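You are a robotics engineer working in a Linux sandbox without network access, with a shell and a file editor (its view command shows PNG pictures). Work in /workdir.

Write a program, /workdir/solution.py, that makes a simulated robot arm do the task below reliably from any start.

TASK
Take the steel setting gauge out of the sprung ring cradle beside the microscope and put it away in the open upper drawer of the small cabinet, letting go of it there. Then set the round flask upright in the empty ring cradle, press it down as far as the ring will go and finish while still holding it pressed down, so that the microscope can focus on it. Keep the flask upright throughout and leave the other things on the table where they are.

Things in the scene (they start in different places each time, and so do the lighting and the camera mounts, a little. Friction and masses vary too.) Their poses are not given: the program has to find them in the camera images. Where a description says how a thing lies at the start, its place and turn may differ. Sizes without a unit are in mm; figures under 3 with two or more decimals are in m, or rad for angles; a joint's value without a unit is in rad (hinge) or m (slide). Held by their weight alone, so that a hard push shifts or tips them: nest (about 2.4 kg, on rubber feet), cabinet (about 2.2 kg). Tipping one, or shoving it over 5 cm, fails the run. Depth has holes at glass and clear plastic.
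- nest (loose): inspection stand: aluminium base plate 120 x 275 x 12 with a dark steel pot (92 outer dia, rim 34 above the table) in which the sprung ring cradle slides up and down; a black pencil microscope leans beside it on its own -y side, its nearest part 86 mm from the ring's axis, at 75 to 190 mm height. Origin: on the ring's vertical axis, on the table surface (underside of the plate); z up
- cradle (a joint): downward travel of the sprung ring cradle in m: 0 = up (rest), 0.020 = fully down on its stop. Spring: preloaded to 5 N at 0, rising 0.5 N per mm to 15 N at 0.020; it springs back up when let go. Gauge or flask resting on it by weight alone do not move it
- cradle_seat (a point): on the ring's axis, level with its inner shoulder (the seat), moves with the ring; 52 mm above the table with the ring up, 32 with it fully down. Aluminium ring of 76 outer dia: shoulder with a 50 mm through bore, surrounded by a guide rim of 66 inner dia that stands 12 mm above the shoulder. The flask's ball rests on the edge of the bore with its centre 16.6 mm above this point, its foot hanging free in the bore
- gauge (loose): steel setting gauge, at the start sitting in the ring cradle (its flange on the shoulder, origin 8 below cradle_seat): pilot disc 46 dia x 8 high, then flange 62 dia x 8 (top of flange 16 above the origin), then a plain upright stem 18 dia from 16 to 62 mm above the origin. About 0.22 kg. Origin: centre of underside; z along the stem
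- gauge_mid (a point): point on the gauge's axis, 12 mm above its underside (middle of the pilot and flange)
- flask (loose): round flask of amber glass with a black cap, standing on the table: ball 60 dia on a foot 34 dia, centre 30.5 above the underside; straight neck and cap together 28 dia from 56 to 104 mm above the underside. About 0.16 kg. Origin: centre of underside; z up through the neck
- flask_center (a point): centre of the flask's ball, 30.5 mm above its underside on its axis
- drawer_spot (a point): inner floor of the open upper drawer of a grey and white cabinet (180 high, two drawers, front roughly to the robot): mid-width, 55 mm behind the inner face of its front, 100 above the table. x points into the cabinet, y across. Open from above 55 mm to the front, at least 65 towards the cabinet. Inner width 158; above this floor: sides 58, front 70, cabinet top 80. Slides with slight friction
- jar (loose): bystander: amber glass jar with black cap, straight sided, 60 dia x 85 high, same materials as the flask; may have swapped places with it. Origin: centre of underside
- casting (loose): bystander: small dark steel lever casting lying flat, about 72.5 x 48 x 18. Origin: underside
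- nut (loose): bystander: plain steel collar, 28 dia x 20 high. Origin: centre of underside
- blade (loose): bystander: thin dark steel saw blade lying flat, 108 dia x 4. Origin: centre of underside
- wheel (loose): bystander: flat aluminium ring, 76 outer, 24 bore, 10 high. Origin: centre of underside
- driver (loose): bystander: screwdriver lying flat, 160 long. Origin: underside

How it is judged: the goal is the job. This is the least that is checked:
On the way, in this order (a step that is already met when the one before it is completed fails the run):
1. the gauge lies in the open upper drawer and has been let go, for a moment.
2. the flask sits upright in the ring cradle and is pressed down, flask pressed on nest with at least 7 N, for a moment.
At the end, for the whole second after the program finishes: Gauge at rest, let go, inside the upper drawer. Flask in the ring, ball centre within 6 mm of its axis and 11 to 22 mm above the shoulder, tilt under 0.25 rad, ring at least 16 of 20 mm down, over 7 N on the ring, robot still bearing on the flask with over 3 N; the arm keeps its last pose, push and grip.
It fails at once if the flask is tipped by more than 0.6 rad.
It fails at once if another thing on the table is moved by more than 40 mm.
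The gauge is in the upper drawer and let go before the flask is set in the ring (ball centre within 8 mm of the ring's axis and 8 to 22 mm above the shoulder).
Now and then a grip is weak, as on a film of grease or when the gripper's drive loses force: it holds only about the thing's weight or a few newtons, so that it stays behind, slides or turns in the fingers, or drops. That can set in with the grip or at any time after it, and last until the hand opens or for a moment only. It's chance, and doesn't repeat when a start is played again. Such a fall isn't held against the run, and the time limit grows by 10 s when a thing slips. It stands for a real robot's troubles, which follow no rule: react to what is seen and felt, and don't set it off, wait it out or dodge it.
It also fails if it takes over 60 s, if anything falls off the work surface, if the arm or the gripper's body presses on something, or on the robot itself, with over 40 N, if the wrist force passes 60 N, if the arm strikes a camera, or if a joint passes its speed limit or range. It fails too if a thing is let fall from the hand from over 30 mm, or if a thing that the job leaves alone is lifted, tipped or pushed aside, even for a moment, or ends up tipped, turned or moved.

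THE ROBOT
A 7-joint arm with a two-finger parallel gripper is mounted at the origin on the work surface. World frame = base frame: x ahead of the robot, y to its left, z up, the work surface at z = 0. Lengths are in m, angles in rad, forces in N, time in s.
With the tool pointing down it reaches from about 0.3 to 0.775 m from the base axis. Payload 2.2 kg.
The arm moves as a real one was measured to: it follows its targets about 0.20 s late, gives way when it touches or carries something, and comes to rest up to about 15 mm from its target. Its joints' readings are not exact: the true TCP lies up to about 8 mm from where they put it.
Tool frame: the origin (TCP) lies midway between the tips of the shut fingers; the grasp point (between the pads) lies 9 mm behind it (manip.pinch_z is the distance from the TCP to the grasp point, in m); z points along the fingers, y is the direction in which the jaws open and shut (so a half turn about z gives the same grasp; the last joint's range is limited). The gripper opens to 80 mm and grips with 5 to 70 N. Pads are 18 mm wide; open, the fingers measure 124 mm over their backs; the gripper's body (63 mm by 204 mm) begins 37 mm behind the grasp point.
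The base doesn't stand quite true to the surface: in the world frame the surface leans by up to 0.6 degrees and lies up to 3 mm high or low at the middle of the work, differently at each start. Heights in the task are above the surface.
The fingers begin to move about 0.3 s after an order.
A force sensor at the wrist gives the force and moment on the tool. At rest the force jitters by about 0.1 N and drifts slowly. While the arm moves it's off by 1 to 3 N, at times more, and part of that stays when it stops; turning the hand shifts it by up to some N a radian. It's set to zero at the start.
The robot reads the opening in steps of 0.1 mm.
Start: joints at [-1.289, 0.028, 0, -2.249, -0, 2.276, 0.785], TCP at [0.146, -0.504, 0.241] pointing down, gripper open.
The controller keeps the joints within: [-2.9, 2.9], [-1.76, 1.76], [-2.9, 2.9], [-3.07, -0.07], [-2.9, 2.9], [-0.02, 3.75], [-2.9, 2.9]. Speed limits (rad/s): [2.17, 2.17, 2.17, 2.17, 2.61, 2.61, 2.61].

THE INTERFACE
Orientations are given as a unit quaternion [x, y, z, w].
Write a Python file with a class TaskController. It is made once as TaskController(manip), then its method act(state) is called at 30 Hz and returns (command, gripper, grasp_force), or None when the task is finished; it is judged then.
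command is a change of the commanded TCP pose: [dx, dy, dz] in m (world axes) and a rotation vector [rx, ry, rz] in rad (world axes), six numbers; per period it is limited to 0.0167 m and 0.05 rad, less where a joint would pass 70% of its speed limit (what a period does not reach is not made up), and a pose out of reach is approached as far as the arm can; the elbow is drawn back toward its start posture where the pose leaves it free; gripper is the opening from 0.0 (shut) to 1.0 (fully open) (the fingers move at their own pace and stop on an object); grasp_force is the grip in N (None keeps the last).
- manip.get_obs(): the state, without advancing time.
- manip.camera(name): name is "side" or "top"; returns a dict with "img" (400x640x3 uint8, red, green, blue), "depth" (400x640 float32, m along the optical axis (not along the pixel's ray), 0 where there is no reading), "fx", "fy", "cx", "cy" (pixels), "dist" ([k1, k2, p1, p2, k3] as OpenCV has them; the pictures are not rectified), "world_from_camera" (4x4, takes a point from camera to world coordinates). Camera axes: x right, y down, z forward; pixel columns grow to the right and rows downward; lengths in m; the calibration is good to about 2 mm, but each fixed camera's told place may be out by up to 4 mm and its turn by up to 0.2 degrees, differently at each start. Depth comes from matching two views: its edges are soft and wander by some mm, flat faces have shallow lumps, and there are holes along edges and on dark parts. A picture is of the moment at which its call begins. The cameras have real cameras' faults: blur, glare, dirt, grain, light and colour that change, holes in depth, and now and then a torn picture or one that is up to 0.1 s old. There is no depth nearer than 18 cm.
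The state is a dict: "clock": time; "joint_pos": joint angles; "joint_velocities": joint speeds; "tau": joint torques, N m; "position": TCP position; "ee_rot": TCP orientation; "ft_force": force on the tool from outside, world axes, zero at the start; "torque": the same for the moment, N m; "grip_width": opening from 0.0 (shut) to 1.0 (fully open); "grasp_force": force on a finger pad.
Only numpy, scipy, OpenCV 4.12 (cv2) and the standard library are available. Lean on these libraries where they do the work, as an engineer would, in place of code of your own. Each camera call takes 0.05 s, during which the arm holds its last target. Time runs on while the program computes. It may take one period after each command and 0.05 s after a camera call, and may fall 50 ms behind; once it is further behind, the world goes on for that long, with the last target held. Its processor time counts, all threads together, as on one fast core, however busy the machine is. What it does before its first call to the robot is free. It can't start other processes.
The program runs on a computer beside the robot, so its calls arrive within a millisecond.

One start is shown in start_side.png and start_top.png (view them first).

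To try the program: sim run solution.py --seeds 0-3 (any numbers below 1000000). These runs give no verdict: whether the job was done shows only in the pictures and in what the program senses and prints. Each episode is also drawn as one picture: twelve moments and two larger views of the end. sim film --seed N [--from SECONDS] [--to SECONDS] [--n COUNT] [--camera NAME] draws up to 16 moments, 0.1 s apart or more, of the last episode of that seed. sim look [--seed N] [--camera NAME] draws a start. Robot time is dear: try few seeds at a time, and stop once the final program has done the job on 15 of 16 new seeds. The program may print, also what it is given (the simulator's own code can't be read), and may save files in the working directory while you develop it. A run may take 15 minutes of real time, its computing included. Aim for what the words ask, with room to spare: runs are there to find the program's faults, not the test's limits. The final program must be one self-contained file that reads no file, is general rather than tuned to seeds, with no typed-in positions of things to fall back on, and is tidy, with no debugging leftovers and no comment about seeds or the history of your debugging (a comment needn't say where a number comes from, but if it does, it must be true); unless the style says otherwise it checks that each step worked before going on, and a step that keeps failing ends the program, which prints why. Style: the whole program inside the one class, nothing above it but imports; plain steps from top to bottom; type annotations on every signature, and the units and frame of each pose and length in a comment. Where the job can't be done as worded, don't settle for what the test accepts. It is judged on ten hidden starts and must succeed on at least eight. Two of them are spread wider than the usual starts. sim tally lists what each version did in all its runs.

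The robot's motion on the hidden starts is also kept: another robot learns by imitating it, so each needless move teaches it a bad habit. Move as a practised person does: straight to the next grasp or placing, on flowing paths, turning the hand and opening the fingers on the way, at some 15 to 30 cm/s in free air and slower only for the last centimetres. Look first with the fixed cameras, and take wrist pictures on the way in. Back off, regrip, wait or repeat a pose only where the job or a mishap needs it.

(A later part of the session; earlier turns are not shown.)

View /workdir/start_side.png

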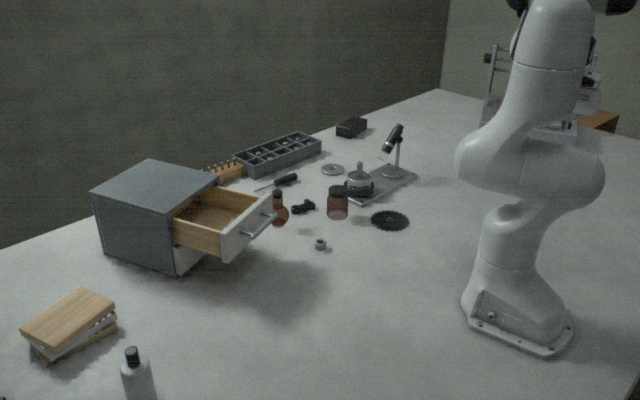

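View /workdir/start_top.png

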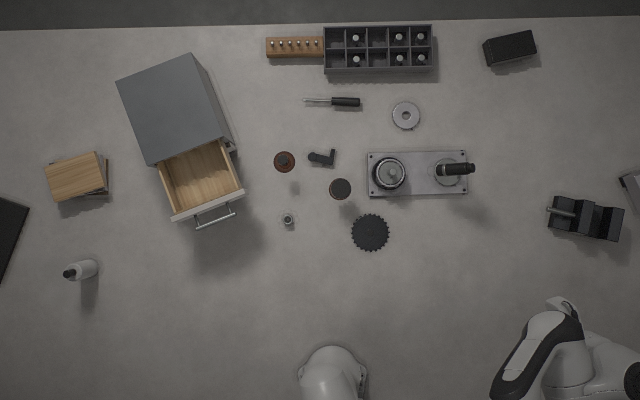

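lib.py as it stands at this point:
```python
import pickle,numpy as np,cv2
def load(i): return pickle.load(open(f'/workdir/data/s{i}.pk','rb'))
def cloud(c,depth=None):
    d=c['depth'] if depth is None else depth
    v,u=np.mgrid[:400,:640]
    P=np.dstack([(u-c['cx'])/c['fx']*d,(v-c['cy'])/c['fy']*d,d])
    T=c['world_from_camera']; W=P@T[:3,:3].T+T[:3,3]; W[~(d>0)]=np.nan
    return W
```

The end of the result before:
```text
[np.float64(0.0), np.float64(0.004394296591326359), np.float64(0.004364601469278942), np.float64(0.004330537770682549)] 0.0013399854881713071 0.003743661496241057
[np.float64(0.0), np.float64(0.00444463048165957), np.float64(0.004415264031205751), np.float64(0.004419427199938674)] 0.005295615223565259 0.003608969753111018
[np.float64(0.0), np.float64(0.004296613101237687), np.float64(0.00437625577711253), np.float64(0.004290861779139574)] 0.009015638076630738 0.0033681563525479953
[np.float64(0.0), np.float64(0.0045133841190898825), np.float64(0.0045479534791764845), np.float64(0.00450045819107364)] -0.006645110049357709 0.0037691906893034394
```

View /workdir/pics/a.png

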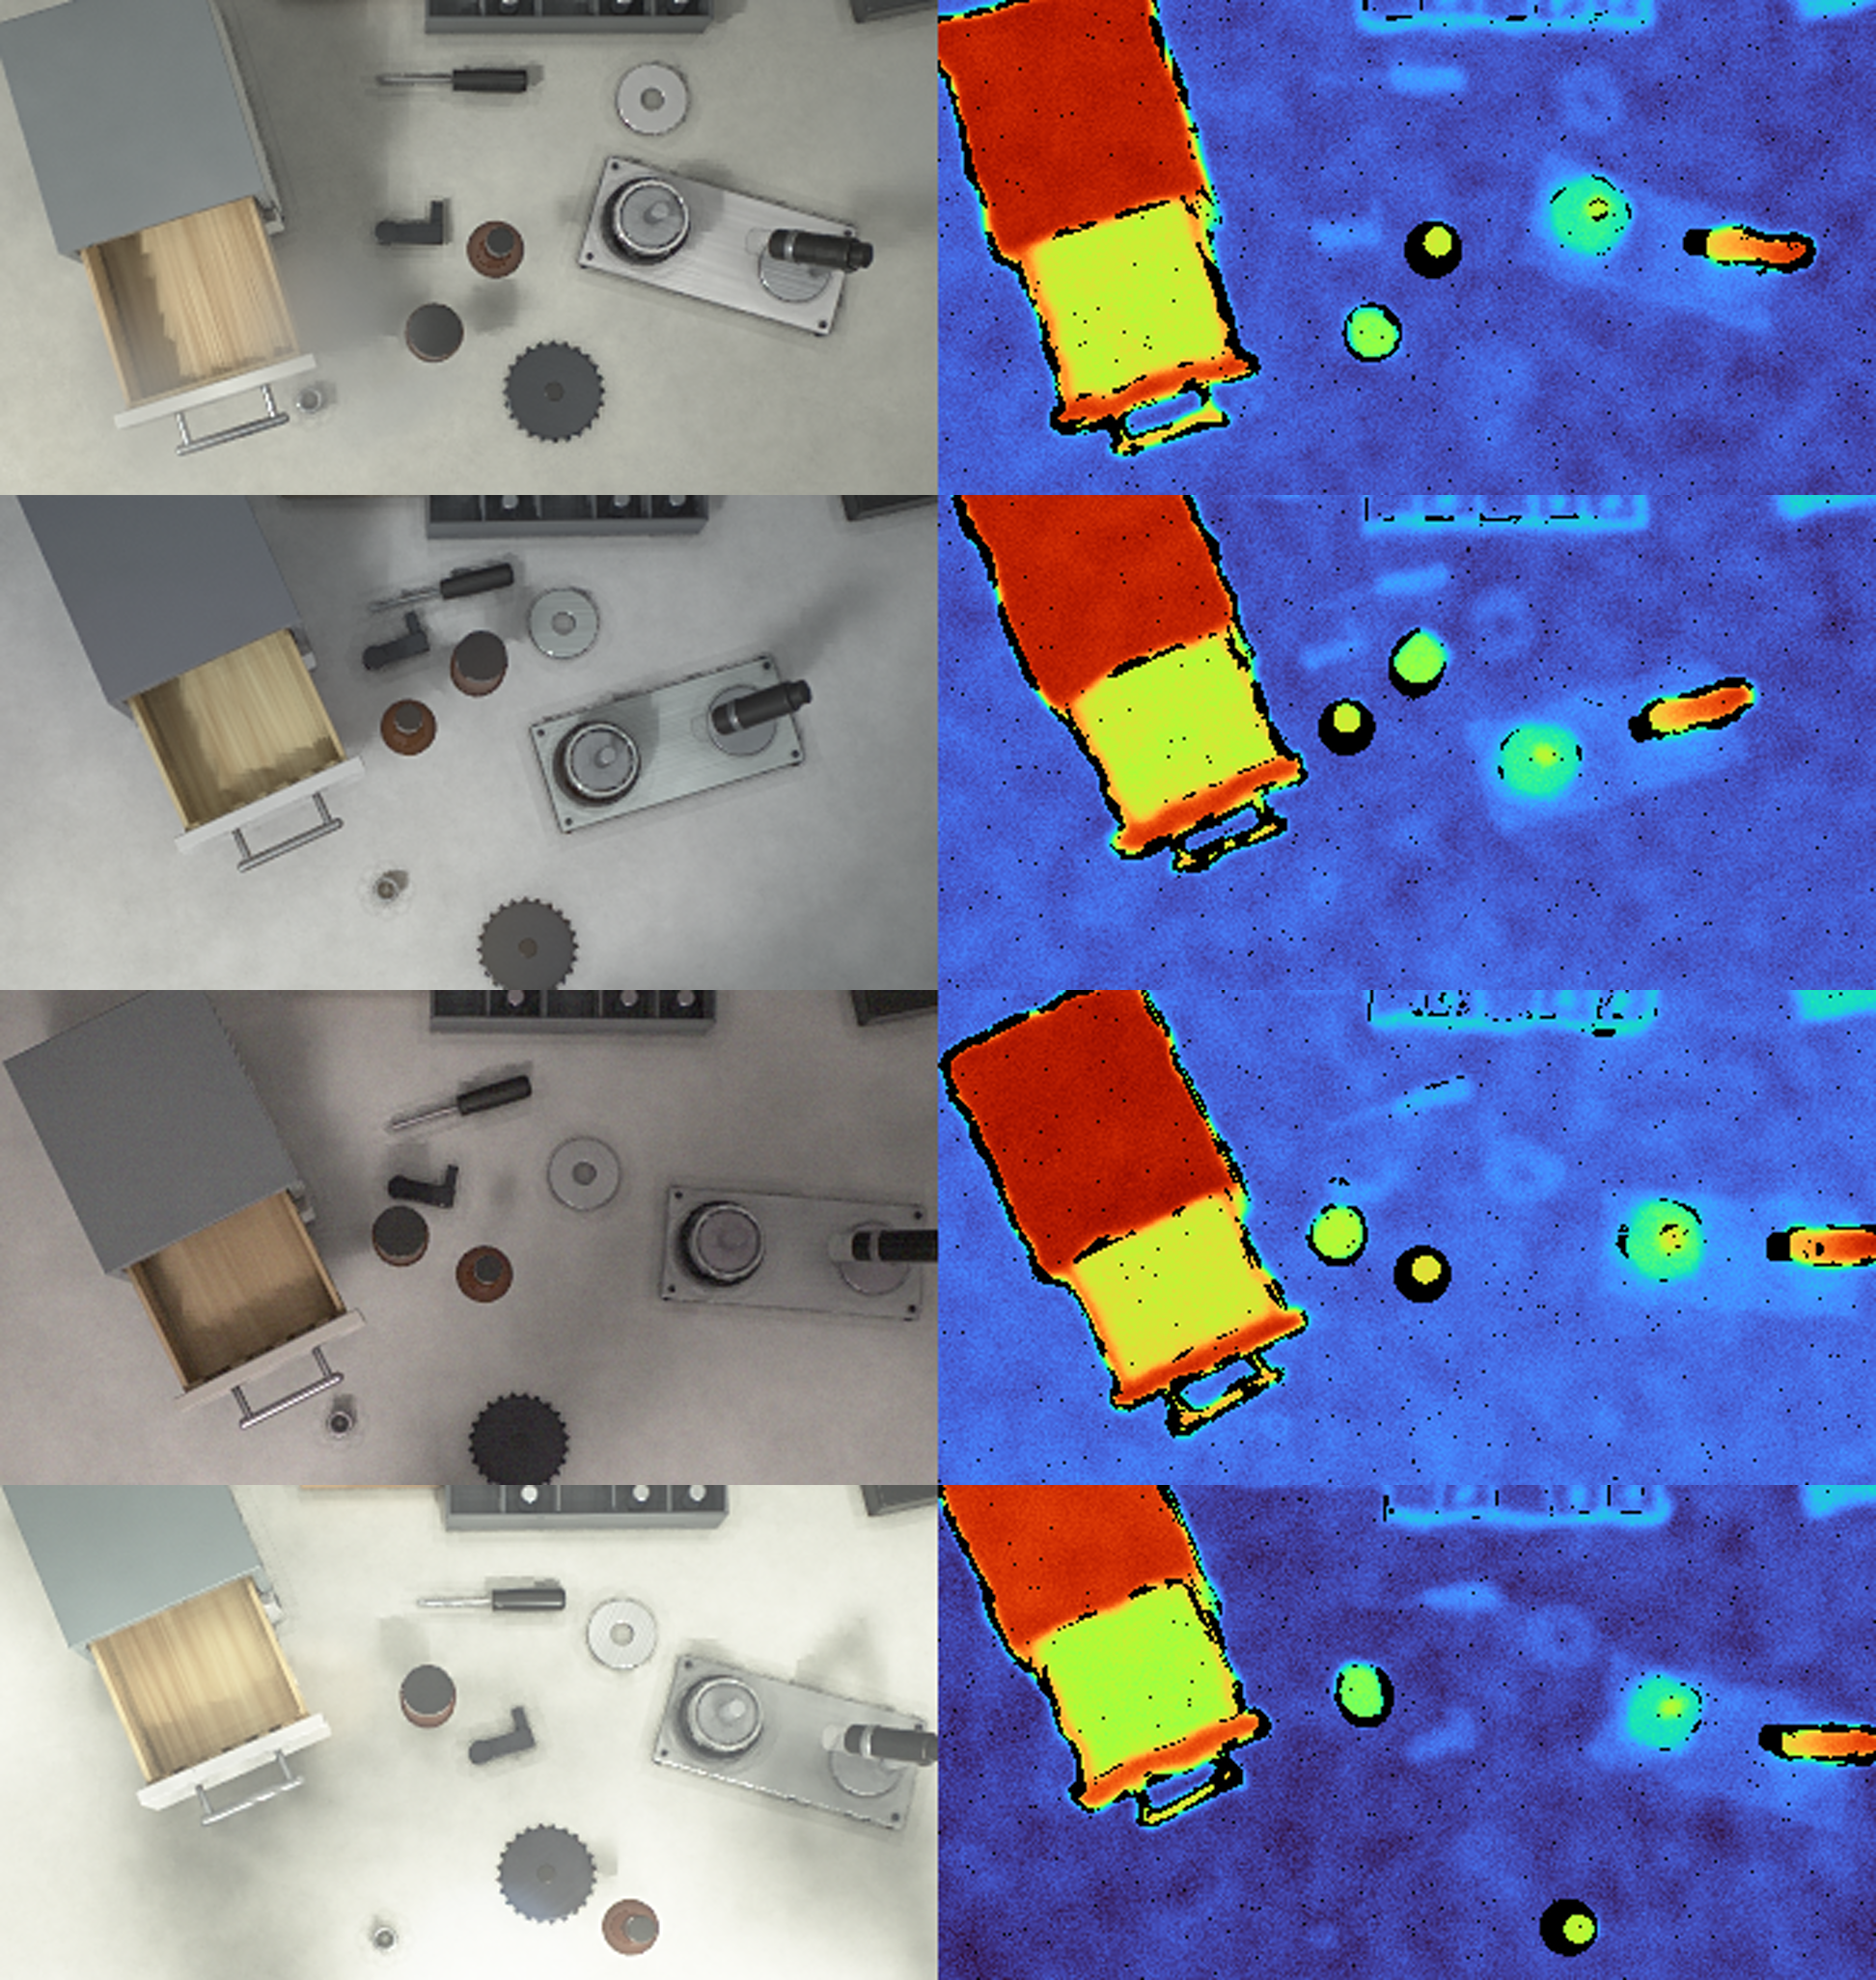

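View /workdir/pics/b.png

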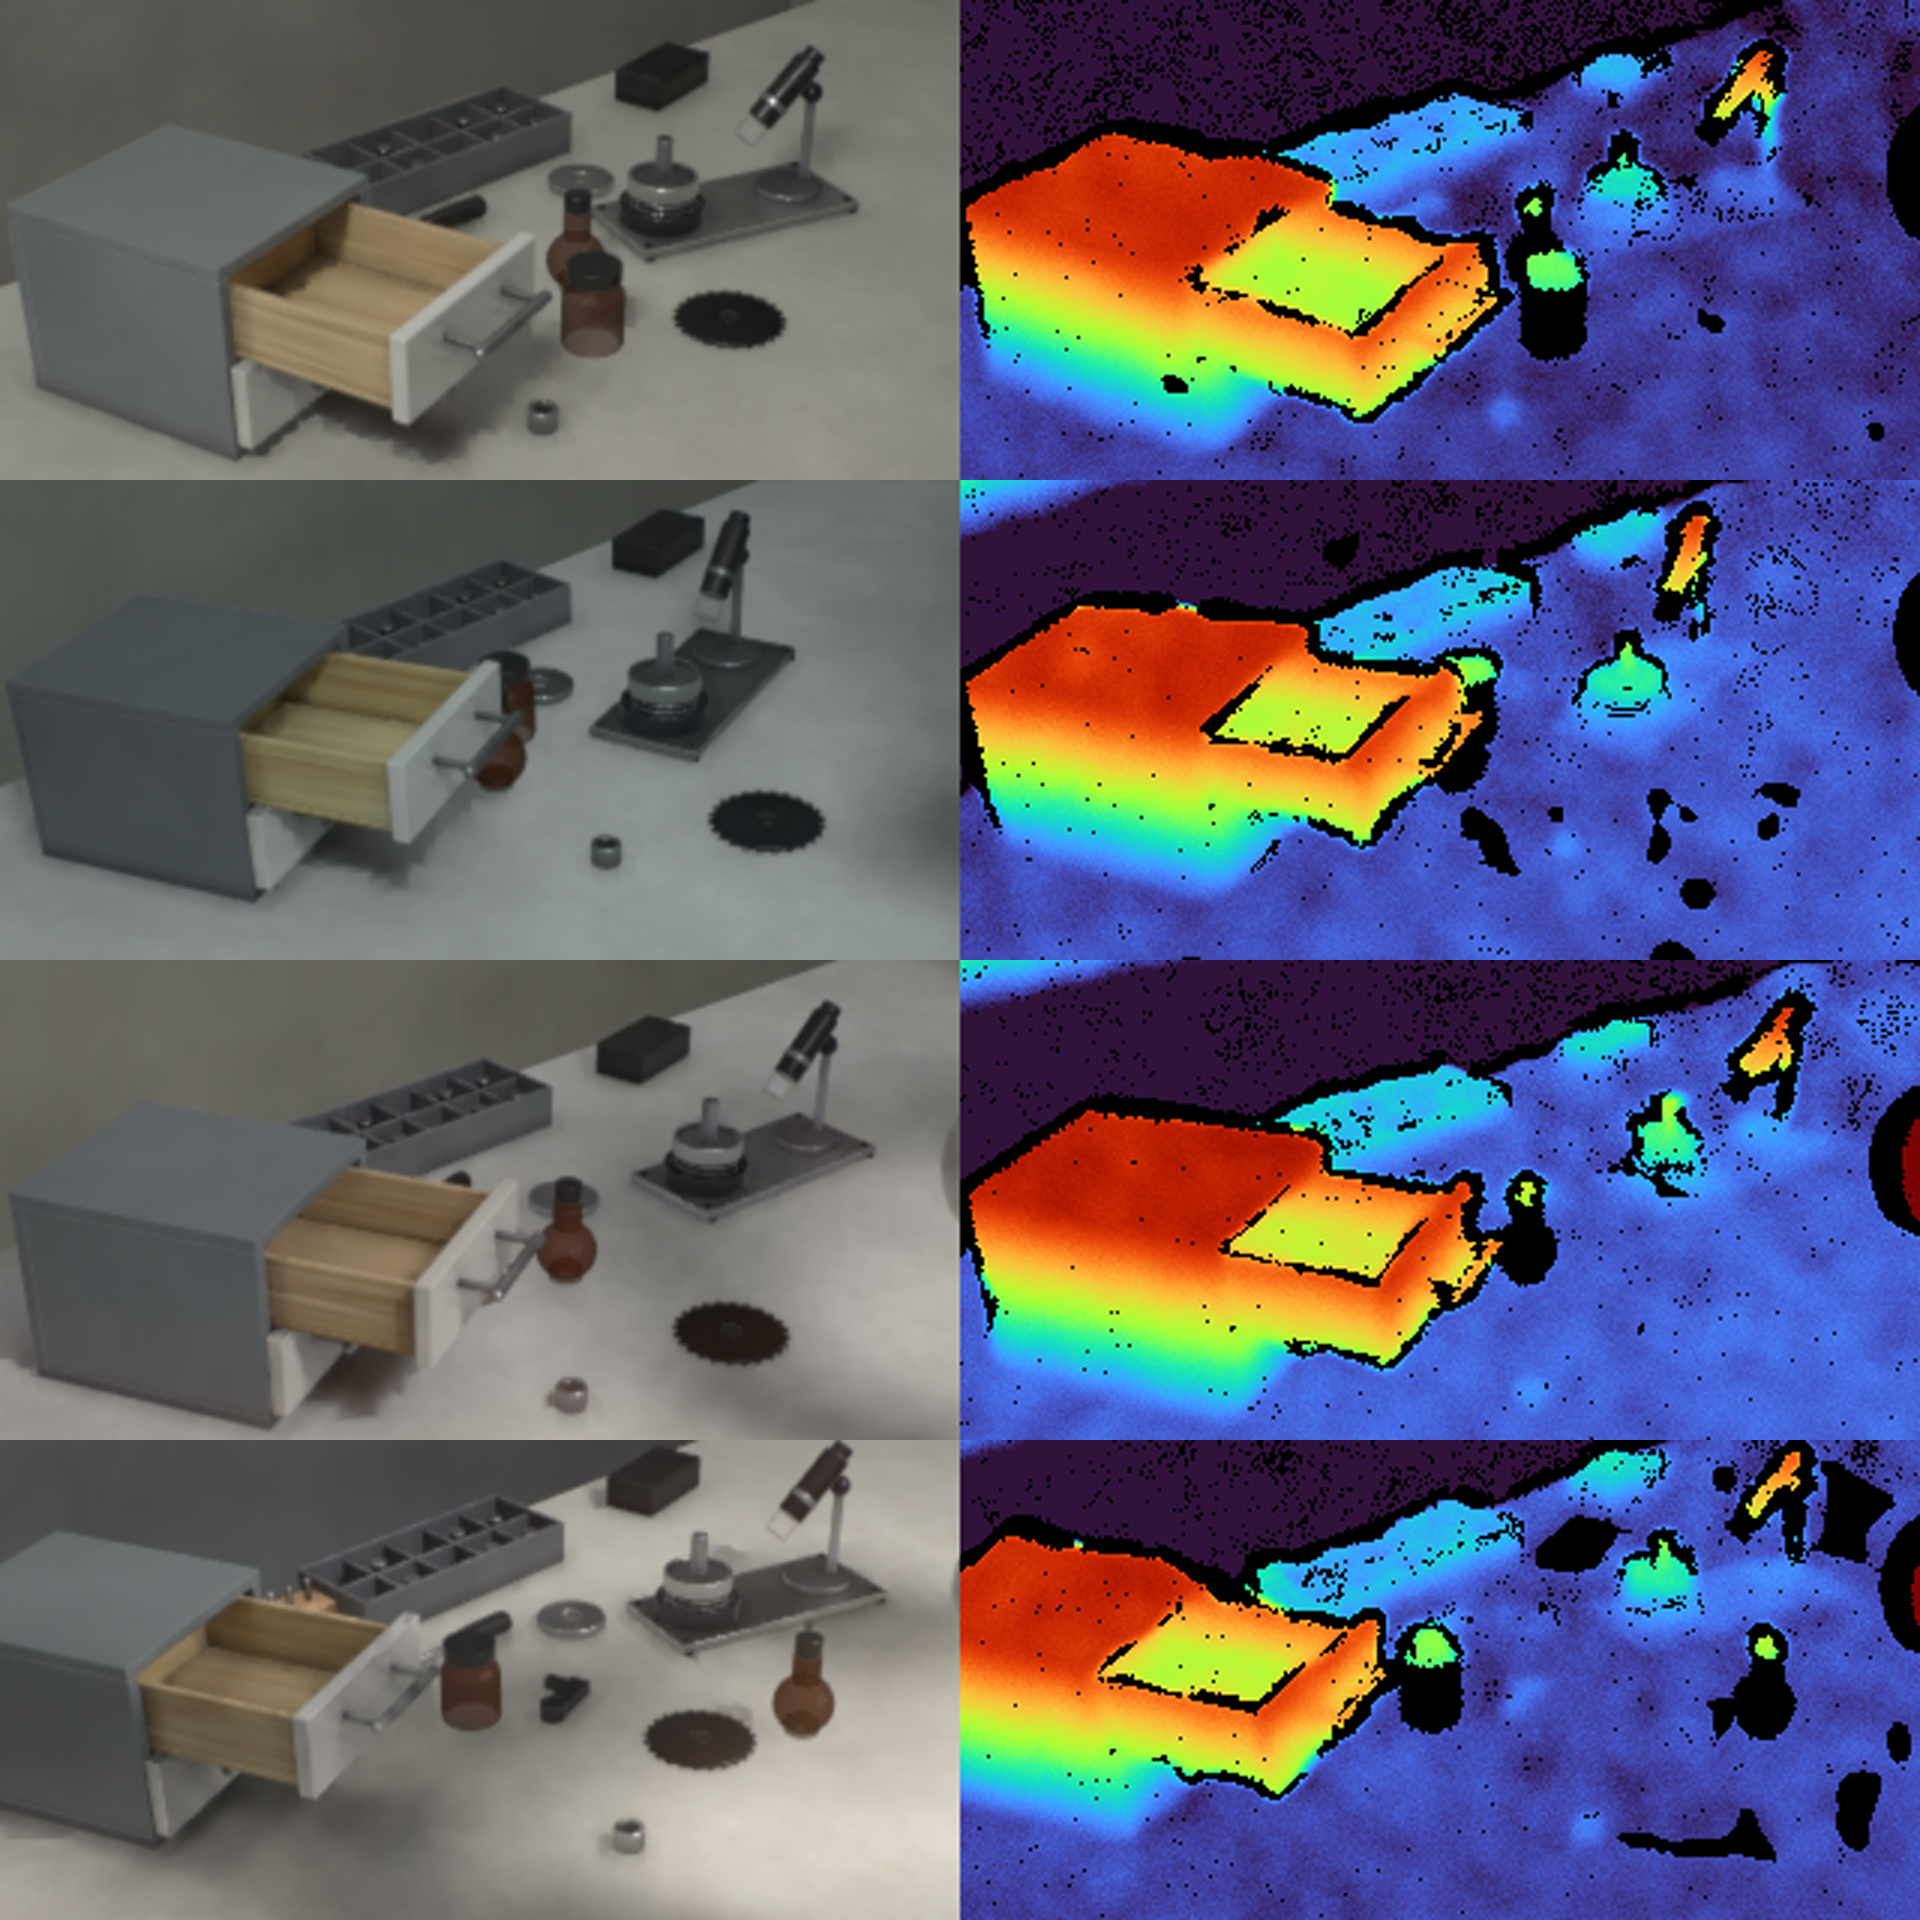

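```bash
cd /workdir; cat > per.py <<'E'
from lib import *
import time
from scipy import ndimage
X0,Y0,CELL,NX,NY=0.15,-0.6,0.002,400,600
def project(c,P):
    T=c['world_from_camera']; q=(P-T[:3,3])@T[:3,:3]
    return q[...,:2]/q[...,2:]*[c['fx'],c['fy']]+[c['cx'],c['cy']]
def look(frames):
    c=dict(frames[0])
    D=np.sort([np.where(f['depth']>0,f['depth'],np.inf) for f in frames],0)
    n=np.isfinite(D).sum(0)
    d=np.where(n==3,D[1],np.where(n==2,(D[0]+D[1])/2,0))
    c['img']=np.median([f['img'] for f in frames],0).astype(np.float32)
    W=cloud(c,d)
    p=W[::4,::4].reshape(-1,3); p=p[(np.abs(p[:,2])<.03)&(p[:,0]>.2)&(p[:,0]<.8)&(abs(p[:,1])<.5)]
    A=np.c_[p[:,:2],np.ones(len(p))]; k=np.ones(len(p),bool)
    for tol in (.01,.006,.005,.005):
        pl=np.linalg.lstsq(A[k],p[k,2],rcond=None)[0]; k=abs(A@pl-p[:,2])<tol
    c['plane']=pl
    c['h']=(W[...,2]-W[...,:2]@pl[:2]-pl[2]).astype(np.float32); c['W']=W
    return c
def layer(c,im,z):
    g=np.float32([[0,0],[NY,0],[0,NX],[NY,NX]])
    P=np.c_[X0+g[:,1]*CELL,Y0+g[:,0]*CELL,np.full(4,z)]
    H=cv2.getPerspectiveTransform(g,project(c,P).astype(np.float32))
    return cv2.warpPerspective(im.astype(np.float32),H,(NY,NX),flags=cv2.INTER_LINEAR|cv2.WARP_INVERSE_MAP)
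def share(c,m,z,r0,r1):
    n=int(r1/CELL)+1; r=np.hypot(*np.mgrid[-n:n+1,-n:n+1])*CELL
    k=((r>=r0)&(r<=r1)).astype(np.float32)
    return cv2.filter2D(layer(c,m,z),-1,k/k.sum())
def peak(s):
    i,j=np.unravel_index(s.argmax(),s.shape); xy=np.array([X0+i*CELL,Y0+j*CELL])
    s2=s.copy(); s2[max(0,i-20):i+20,max(0,j-20):j+20]=-9
    return xy,s.max(),s2.max()
def circles(c,xy,rings,span=.006):
    g=np.log(c['img'].mean(2)+10)
    o=np.arange(-span,span+1e-6,.0005); O=np.stack(np.meshgrid(o,o,indexing='ij'),-1).reshape(-1,2)+xy
    a=np.linspace(0,2*np.pi,48,endpoint=False); U=np.c_[np.cos(a),np.sin(a)]
    def at(r,z):
        P=O[:,None]+r*U; uv=project(c,np.dstack([P,np.full(P.shape[:2],z)])).astype(np.float32)
        return cv2.remap(g,uv[...,0],uv[...,1],cv2.INTER_CUBIC)
    s=sum(np.tanh((at(r1,z)-at(r0,z))/.3).mean(1) for r0,r1,z in rings)/len(rings)
    return O[s.argmax()],s.max()
if __name__=='__main__':
  import glob,sys
  tiles=[]
  for i in range(len(glob.glob('data/s*.pk'))):
    d=load(i); t=time.process_time(); c=look(d['top'][:3]); h=c['h']; hole=np.isnan(h)
    s=share(c,(h>.045)&(h<.115),.062,0,.036)+share(c,(h>.045)&(h<.075),.062,.02,.034)+share(c,(h>.004)&(h<.04),.02,.05,.06)
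    ring,a,b=peak(s)
    r2,q=circles(c,ring,[(.0405,.0355,.064),(.032,.0355,.064)])
    im=c['img']; red=(im[...,0]-im[...,1])/(im.sum(2)+30); red-=np.median(red); 
    s=share(c,hole,.0305,.02,.029)+share(c,red>.04,.0305,.02,.029)+share(c,(h>.092)&(h<.118),.104,0,.013)-share(c,hole,.0305,.033,.04)-share(c,(h>.06)&(h<.092),.085,0,.026)-share(c,red>.04,.0305,.033,.04)
    fl,a2,b2=peak(s)
    f2,q2=circles(c,fl,[(.0275,.0325,.0305)])
    print(i,c['plane'].round(4),(c['plane']@[.5,0,1]).round(4),ring.round(3),'%.2f %.2f'%(a,b),((r2-ring)*1e3).round(1),'%.2f |'%q,fl.round(3),'%.2f %.2f'%(a2,b2),((f2-fl)*1e3).round(1),'%.2f'%q2,'%.2f'%(time.process_time()-t))
    for xy,cs in ((r2,[(.038,.064),(.009,.106)]),(f2,[(.03,.0305),(.014,.104)])):
        u=project(c,np.r_[xy,.06]).astype(int)-24
        t=im[u[1]:u[1]+48,u[0]:u[0]+48,::-1]; t=cv2.resize(np.clip(t/t.max()*255,0,255).astype(np.uint8),None,fx=6,fy=6,interpolation=cv2.INTER_CUBIC)
        for r,z in cs:
            for an in np.linspace(0,6.28,24):
                p=(project(c,np.r_[xy+r*np.array([np.cos(an),np.sin(an)]),z])-u+.5)*6-.5
                cv2.circle(t,tuple(p.round().astype(int).tolist()),1,(0,255,0),-1)
        tiles.append(t)
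  tiles=tiles[:24]
  cv2.imwrite('pics/a.png',np.vstack([np.hstack(tiles[k*6:k*6+6]) for k in range(4)]))
E
python3 per.py
```

View /workdir/pics/a.png

```text
0 [-0.0003  0.0066  0.0009] 0.0007 [ 0.622 -0.23 ] 2.94 1.26 [-1.5  2. ] 0.95 | [ 0.592 -0.07 ] 2.69 1.39 [ 0. -1.] 0.99 0.28
1 [-0.0086  0.0029  0.0074] 0.0031 [ 0.568 -0.168] 2.95 1.37 [-1.  1.] 0.95 | [0.61  0.032] 2.57 1.33 [-0.5 -0.5] 1.00 0.25
2 [-0.0074 -0.0021  0.004 ] 0.0003 [ 0.534 -0.222] 2.93 1.31 [-1.  0.] 0.84 | [ 0.63  -0.102] 2.31 1.39 [ 0.5 -1. ] 0.99 0.20
3 [ 0.0092  0.0001 -0.0047] -0.0001 [ 0.436 -0.218] 2.92 1.28 [2.  4.5] 0.97 | [ 0.442 -0.102] 2.79 1.42 [ 1. -1.] 1.00 0.24
4 [-0.0003  0.0088  0.0046] 0.0044 [ 0.518 -0.148] 2.95 1.74 [1. 2.] 0.97 | [0.574 0.024] 2.69 1.47 [0.5 0. ] 0.99 0.21
5 [0.0045 0.0054 0.0012] 0.0035 [ 0.556 -0.306] 2.88 1.16 [1.  0.5] 0.92 | [ 0.61 -0.13] 2.37 1.35 [0.  0.5] 1.00 0.22
6 [-0.0065 -0.0021  0.0111] 0.0079 [ 0.594 -0.31 ] 2.90 1.25 [0.5 0.5] 0.83 | [ 0.56  -0.062] 2.88 1.41 [-0.5  0.5] 1.00 0.24
7 [ 0.0061  0.0071 -0.006 ] -0.003 [ 0.624 -0.284] 2.94 1.59 [0.5 1.5] 0.87 | [ 0.622 -0.026] 2.59 1.41 [-1.  1.] 1.00 0.22
8 [-0.0026 -0.001   0.0032] 0.0019 [ 0.496 -0.24 ] 2.95 1.31 [1.  0.5] 0.87 | [ 0.576 -0.004] 2.65 1.41 [ 0.  -0.5] 1.00 0.23
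9 [-0.0059 -0.0035  0.0061] 0.0031 [ 0.586 -0.352] 2.91 1.24 [0.  1.5] 0.94 | [ 0.566 -0.136] 2.57 1.16 [-1.   0.5] 1.00 0.21
10 [-0.0071  0.0054  0.0041] 0.0005 [ 0.472 -0.37 ] 2.78 1.22 [1. 3.] 0.89 | [ 0.642 -0.072] 2.64 1.36 [0. 0.] 1.00 0.23
11 [ 0.0024 -0.0048 -0.0069] -0.0057 [ 0.608 -0.292] 2.90 1.73 [-2.5  3. ] 0.75 | [ 0.386 -0.19 ] 2.50 1.32 [-0.5  0. ] 0.98 0.23
12 [ 0.0084 -0.003  -0.0008] 0.0034 [ 0.518 -0.146] 2.93 1.32 [-1.5  1.5] 0.94 | [0.622 0.046] 2.71 1.34 [-0.5 -0.5] 1.00 0.23
13 [-0.0036  0.0024  0.0115] 0.0097 [ 0.666 -0.16 ] 2.87 1.30 [ 1.5 -0.5] 0.93 | [ 0.578 -0.002] 2.76 1.44 [0.5 0. ] 0.99 0.21
```

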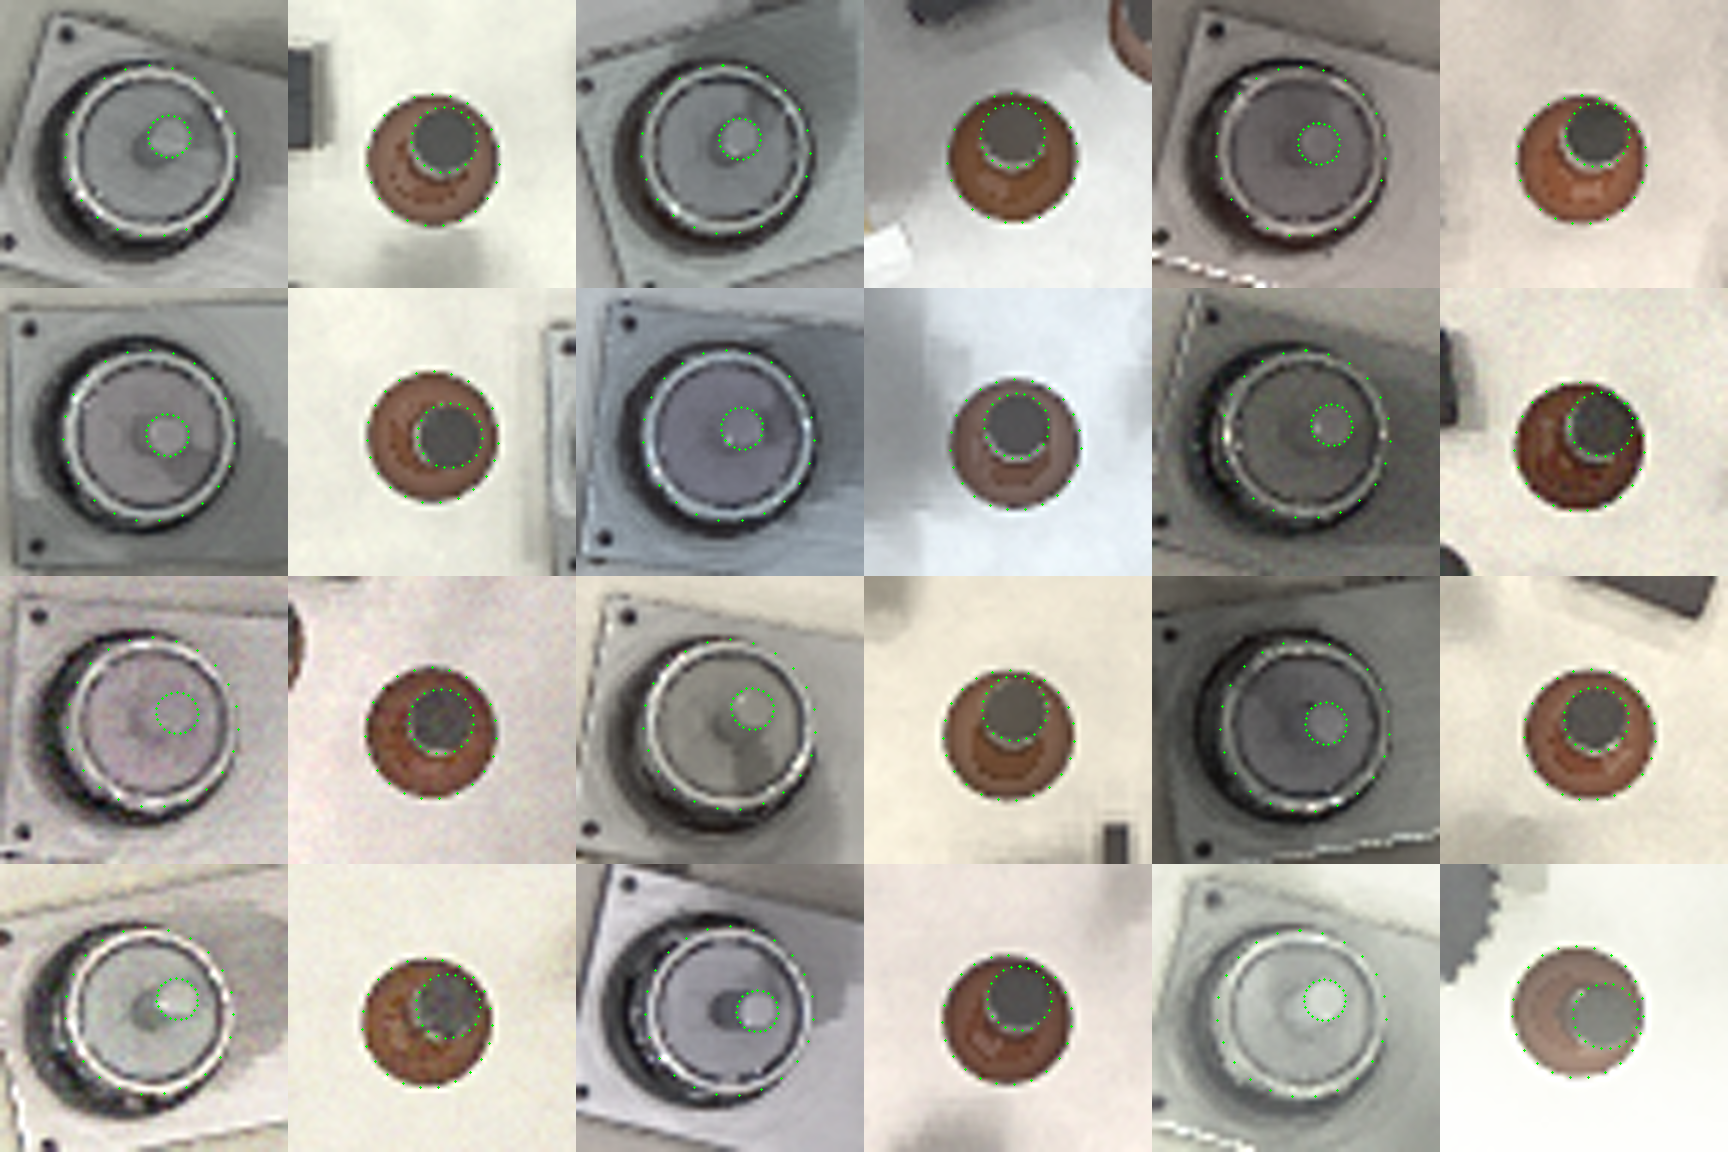

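```bash
cd /workdir; mkdir -p exp; cat > exp1.py <<'E'
import sys; sys.path.insert(0,'/workdir')
E
sed -n '1,/^if __name__/p' per.py | grep -v '^if __name__' | grep -v 'from lib' > body.txt; cat lib.py body.txt > exp1.py; cat >> exp1.py <<'E'
from scipy.spatial.transform import Rotation as R
class TaskController:
    def __init__(s,m): s.m=m; s.g=s.job(); s.log=[]; s.pics=[]; s.grip=1.; s.F=40
    def act(s,st):
        s.s=st
        r=next(s.g,None)
        if r is None: pickle.dump((s.log,s.pics,s.info),open('/workdir/exp/%d.pk'%time.time_ns(),'wb'))
        return r
    def cmd(s,p,yaw):
        Rn=R.from_euler('z',yaw)*R.from_euler('x',np.pi)
        d=np.r_[p-s.c,(Rn*s.R.inv()).as_rotvec()]; s.c=p.copy(); s.R=Rn; s.yaw=yaw
        s.log.append(dict(s.s,c=p.copy(),yaw=yaw))
        return d,s.grip,s.F
    def go(s,p,yaw,T):
        p0,y0=s.c.copy(),s.yaw; n=int(T*30)
        for i in range(1,n+1):
            u=i/n; u=u**3*(10-15*u+6*u*u)
            yield s.cmd(p0+(np.array(p)-p0)*u,y0+(yaw-y0)*u)
    def wait(s,T): yield from s.go(s.c,s.yaw,T)
    def snap(s): s.pics.append((s.m.get_obs(),s.m.camera('top'),s.m.camera('side')))
    def job(s):
        s.c=s.s['position'].copy(); s.R=R.from_quat(s.s['ee_rot']); x=s.R.apply([1,0,0]); s.yaw=np.arctan2(x[1],x[0])
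        fr=[s.m.camera('top') for _ in range(3)]
        c=look(fr); h=c['h']
        sc=share(c,(h>.045)&(h<.115),.062,0,.036)+share(c,(h>.045)&(h<.075),.062,.02,.034)+share(c,(h>.004)&(h<.04),.02,.05,.06)
        ring,a,b=peak(sc); r,q=circles(c,ring,[(.0405,.0355,.064),(.032,.0355,.064)])
        s.info=(r,fr)
        Y=-np.pi/2
        yield from s.go([*r,.24],Y,2.5); yield from s.wait(1); s.snap()
        yield from s.go([*r,.14],Y,1); yield from s.wait(1); s.snap()
        for d in ([.003,0,0],[.003,0,0],[.003,0,0],[-.003,0,0],[-.003,0,0],[-.003,0,0],[0,.003,0],[0,.003,0],[0,.003,0],[0,-.003,0],[0,-.003,0],[0,-.003,0]):
            yield from s.go(s.c+d,Y,.1); yield from s.wait(.5)
        yield from s.go([*r,.085],Y,1); yield from s.wait(1); s.snap()
        s.grip=0; yield from s.wait(1.5); s.snap()
        yield from s.go(s.c-[0,0,.03],Y,2); yield from s.wait(.6)
        yield from s.go([*r,.085],Y,1); yield from s.wait(.5)
        yield from s.go([*r,.2],Y,1); yield from s.wait(.7); s.snap()
        yield from s.go([*r,.1],Y,1); yield from s.wait(.5)
E
sim run exp1.py --seeds 0-1; ls exp pics
```

```text
seed 0: ran (25.51 s, 0.06 s of it while the program computed)
  peaks (forces smoothed over 0.04 s; joint_speed as a share of its limit): {'wrist_N': 6.74, 'joint_speed': 0.38}
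seed 1: ran (25.52 s, 0.07 s of it while the program computed)
  peaks (forces smoothed over 0.04 s; joint_speed as a share of its limit): {'wrist_N': 9.23, 'joint_speed': 0.39}
seed 0 drawn, picture: /workdir/pics/film_16_0.png
seed 1 drawn, picture: /workdir/pics/film_16_1.png
2 run
exp:
1799221494773722351.pk
1799221502849595320.pk

pics:
a.png
all_side.png
all_top.png
b.png
film_16_0.png
film_16_1.png
```

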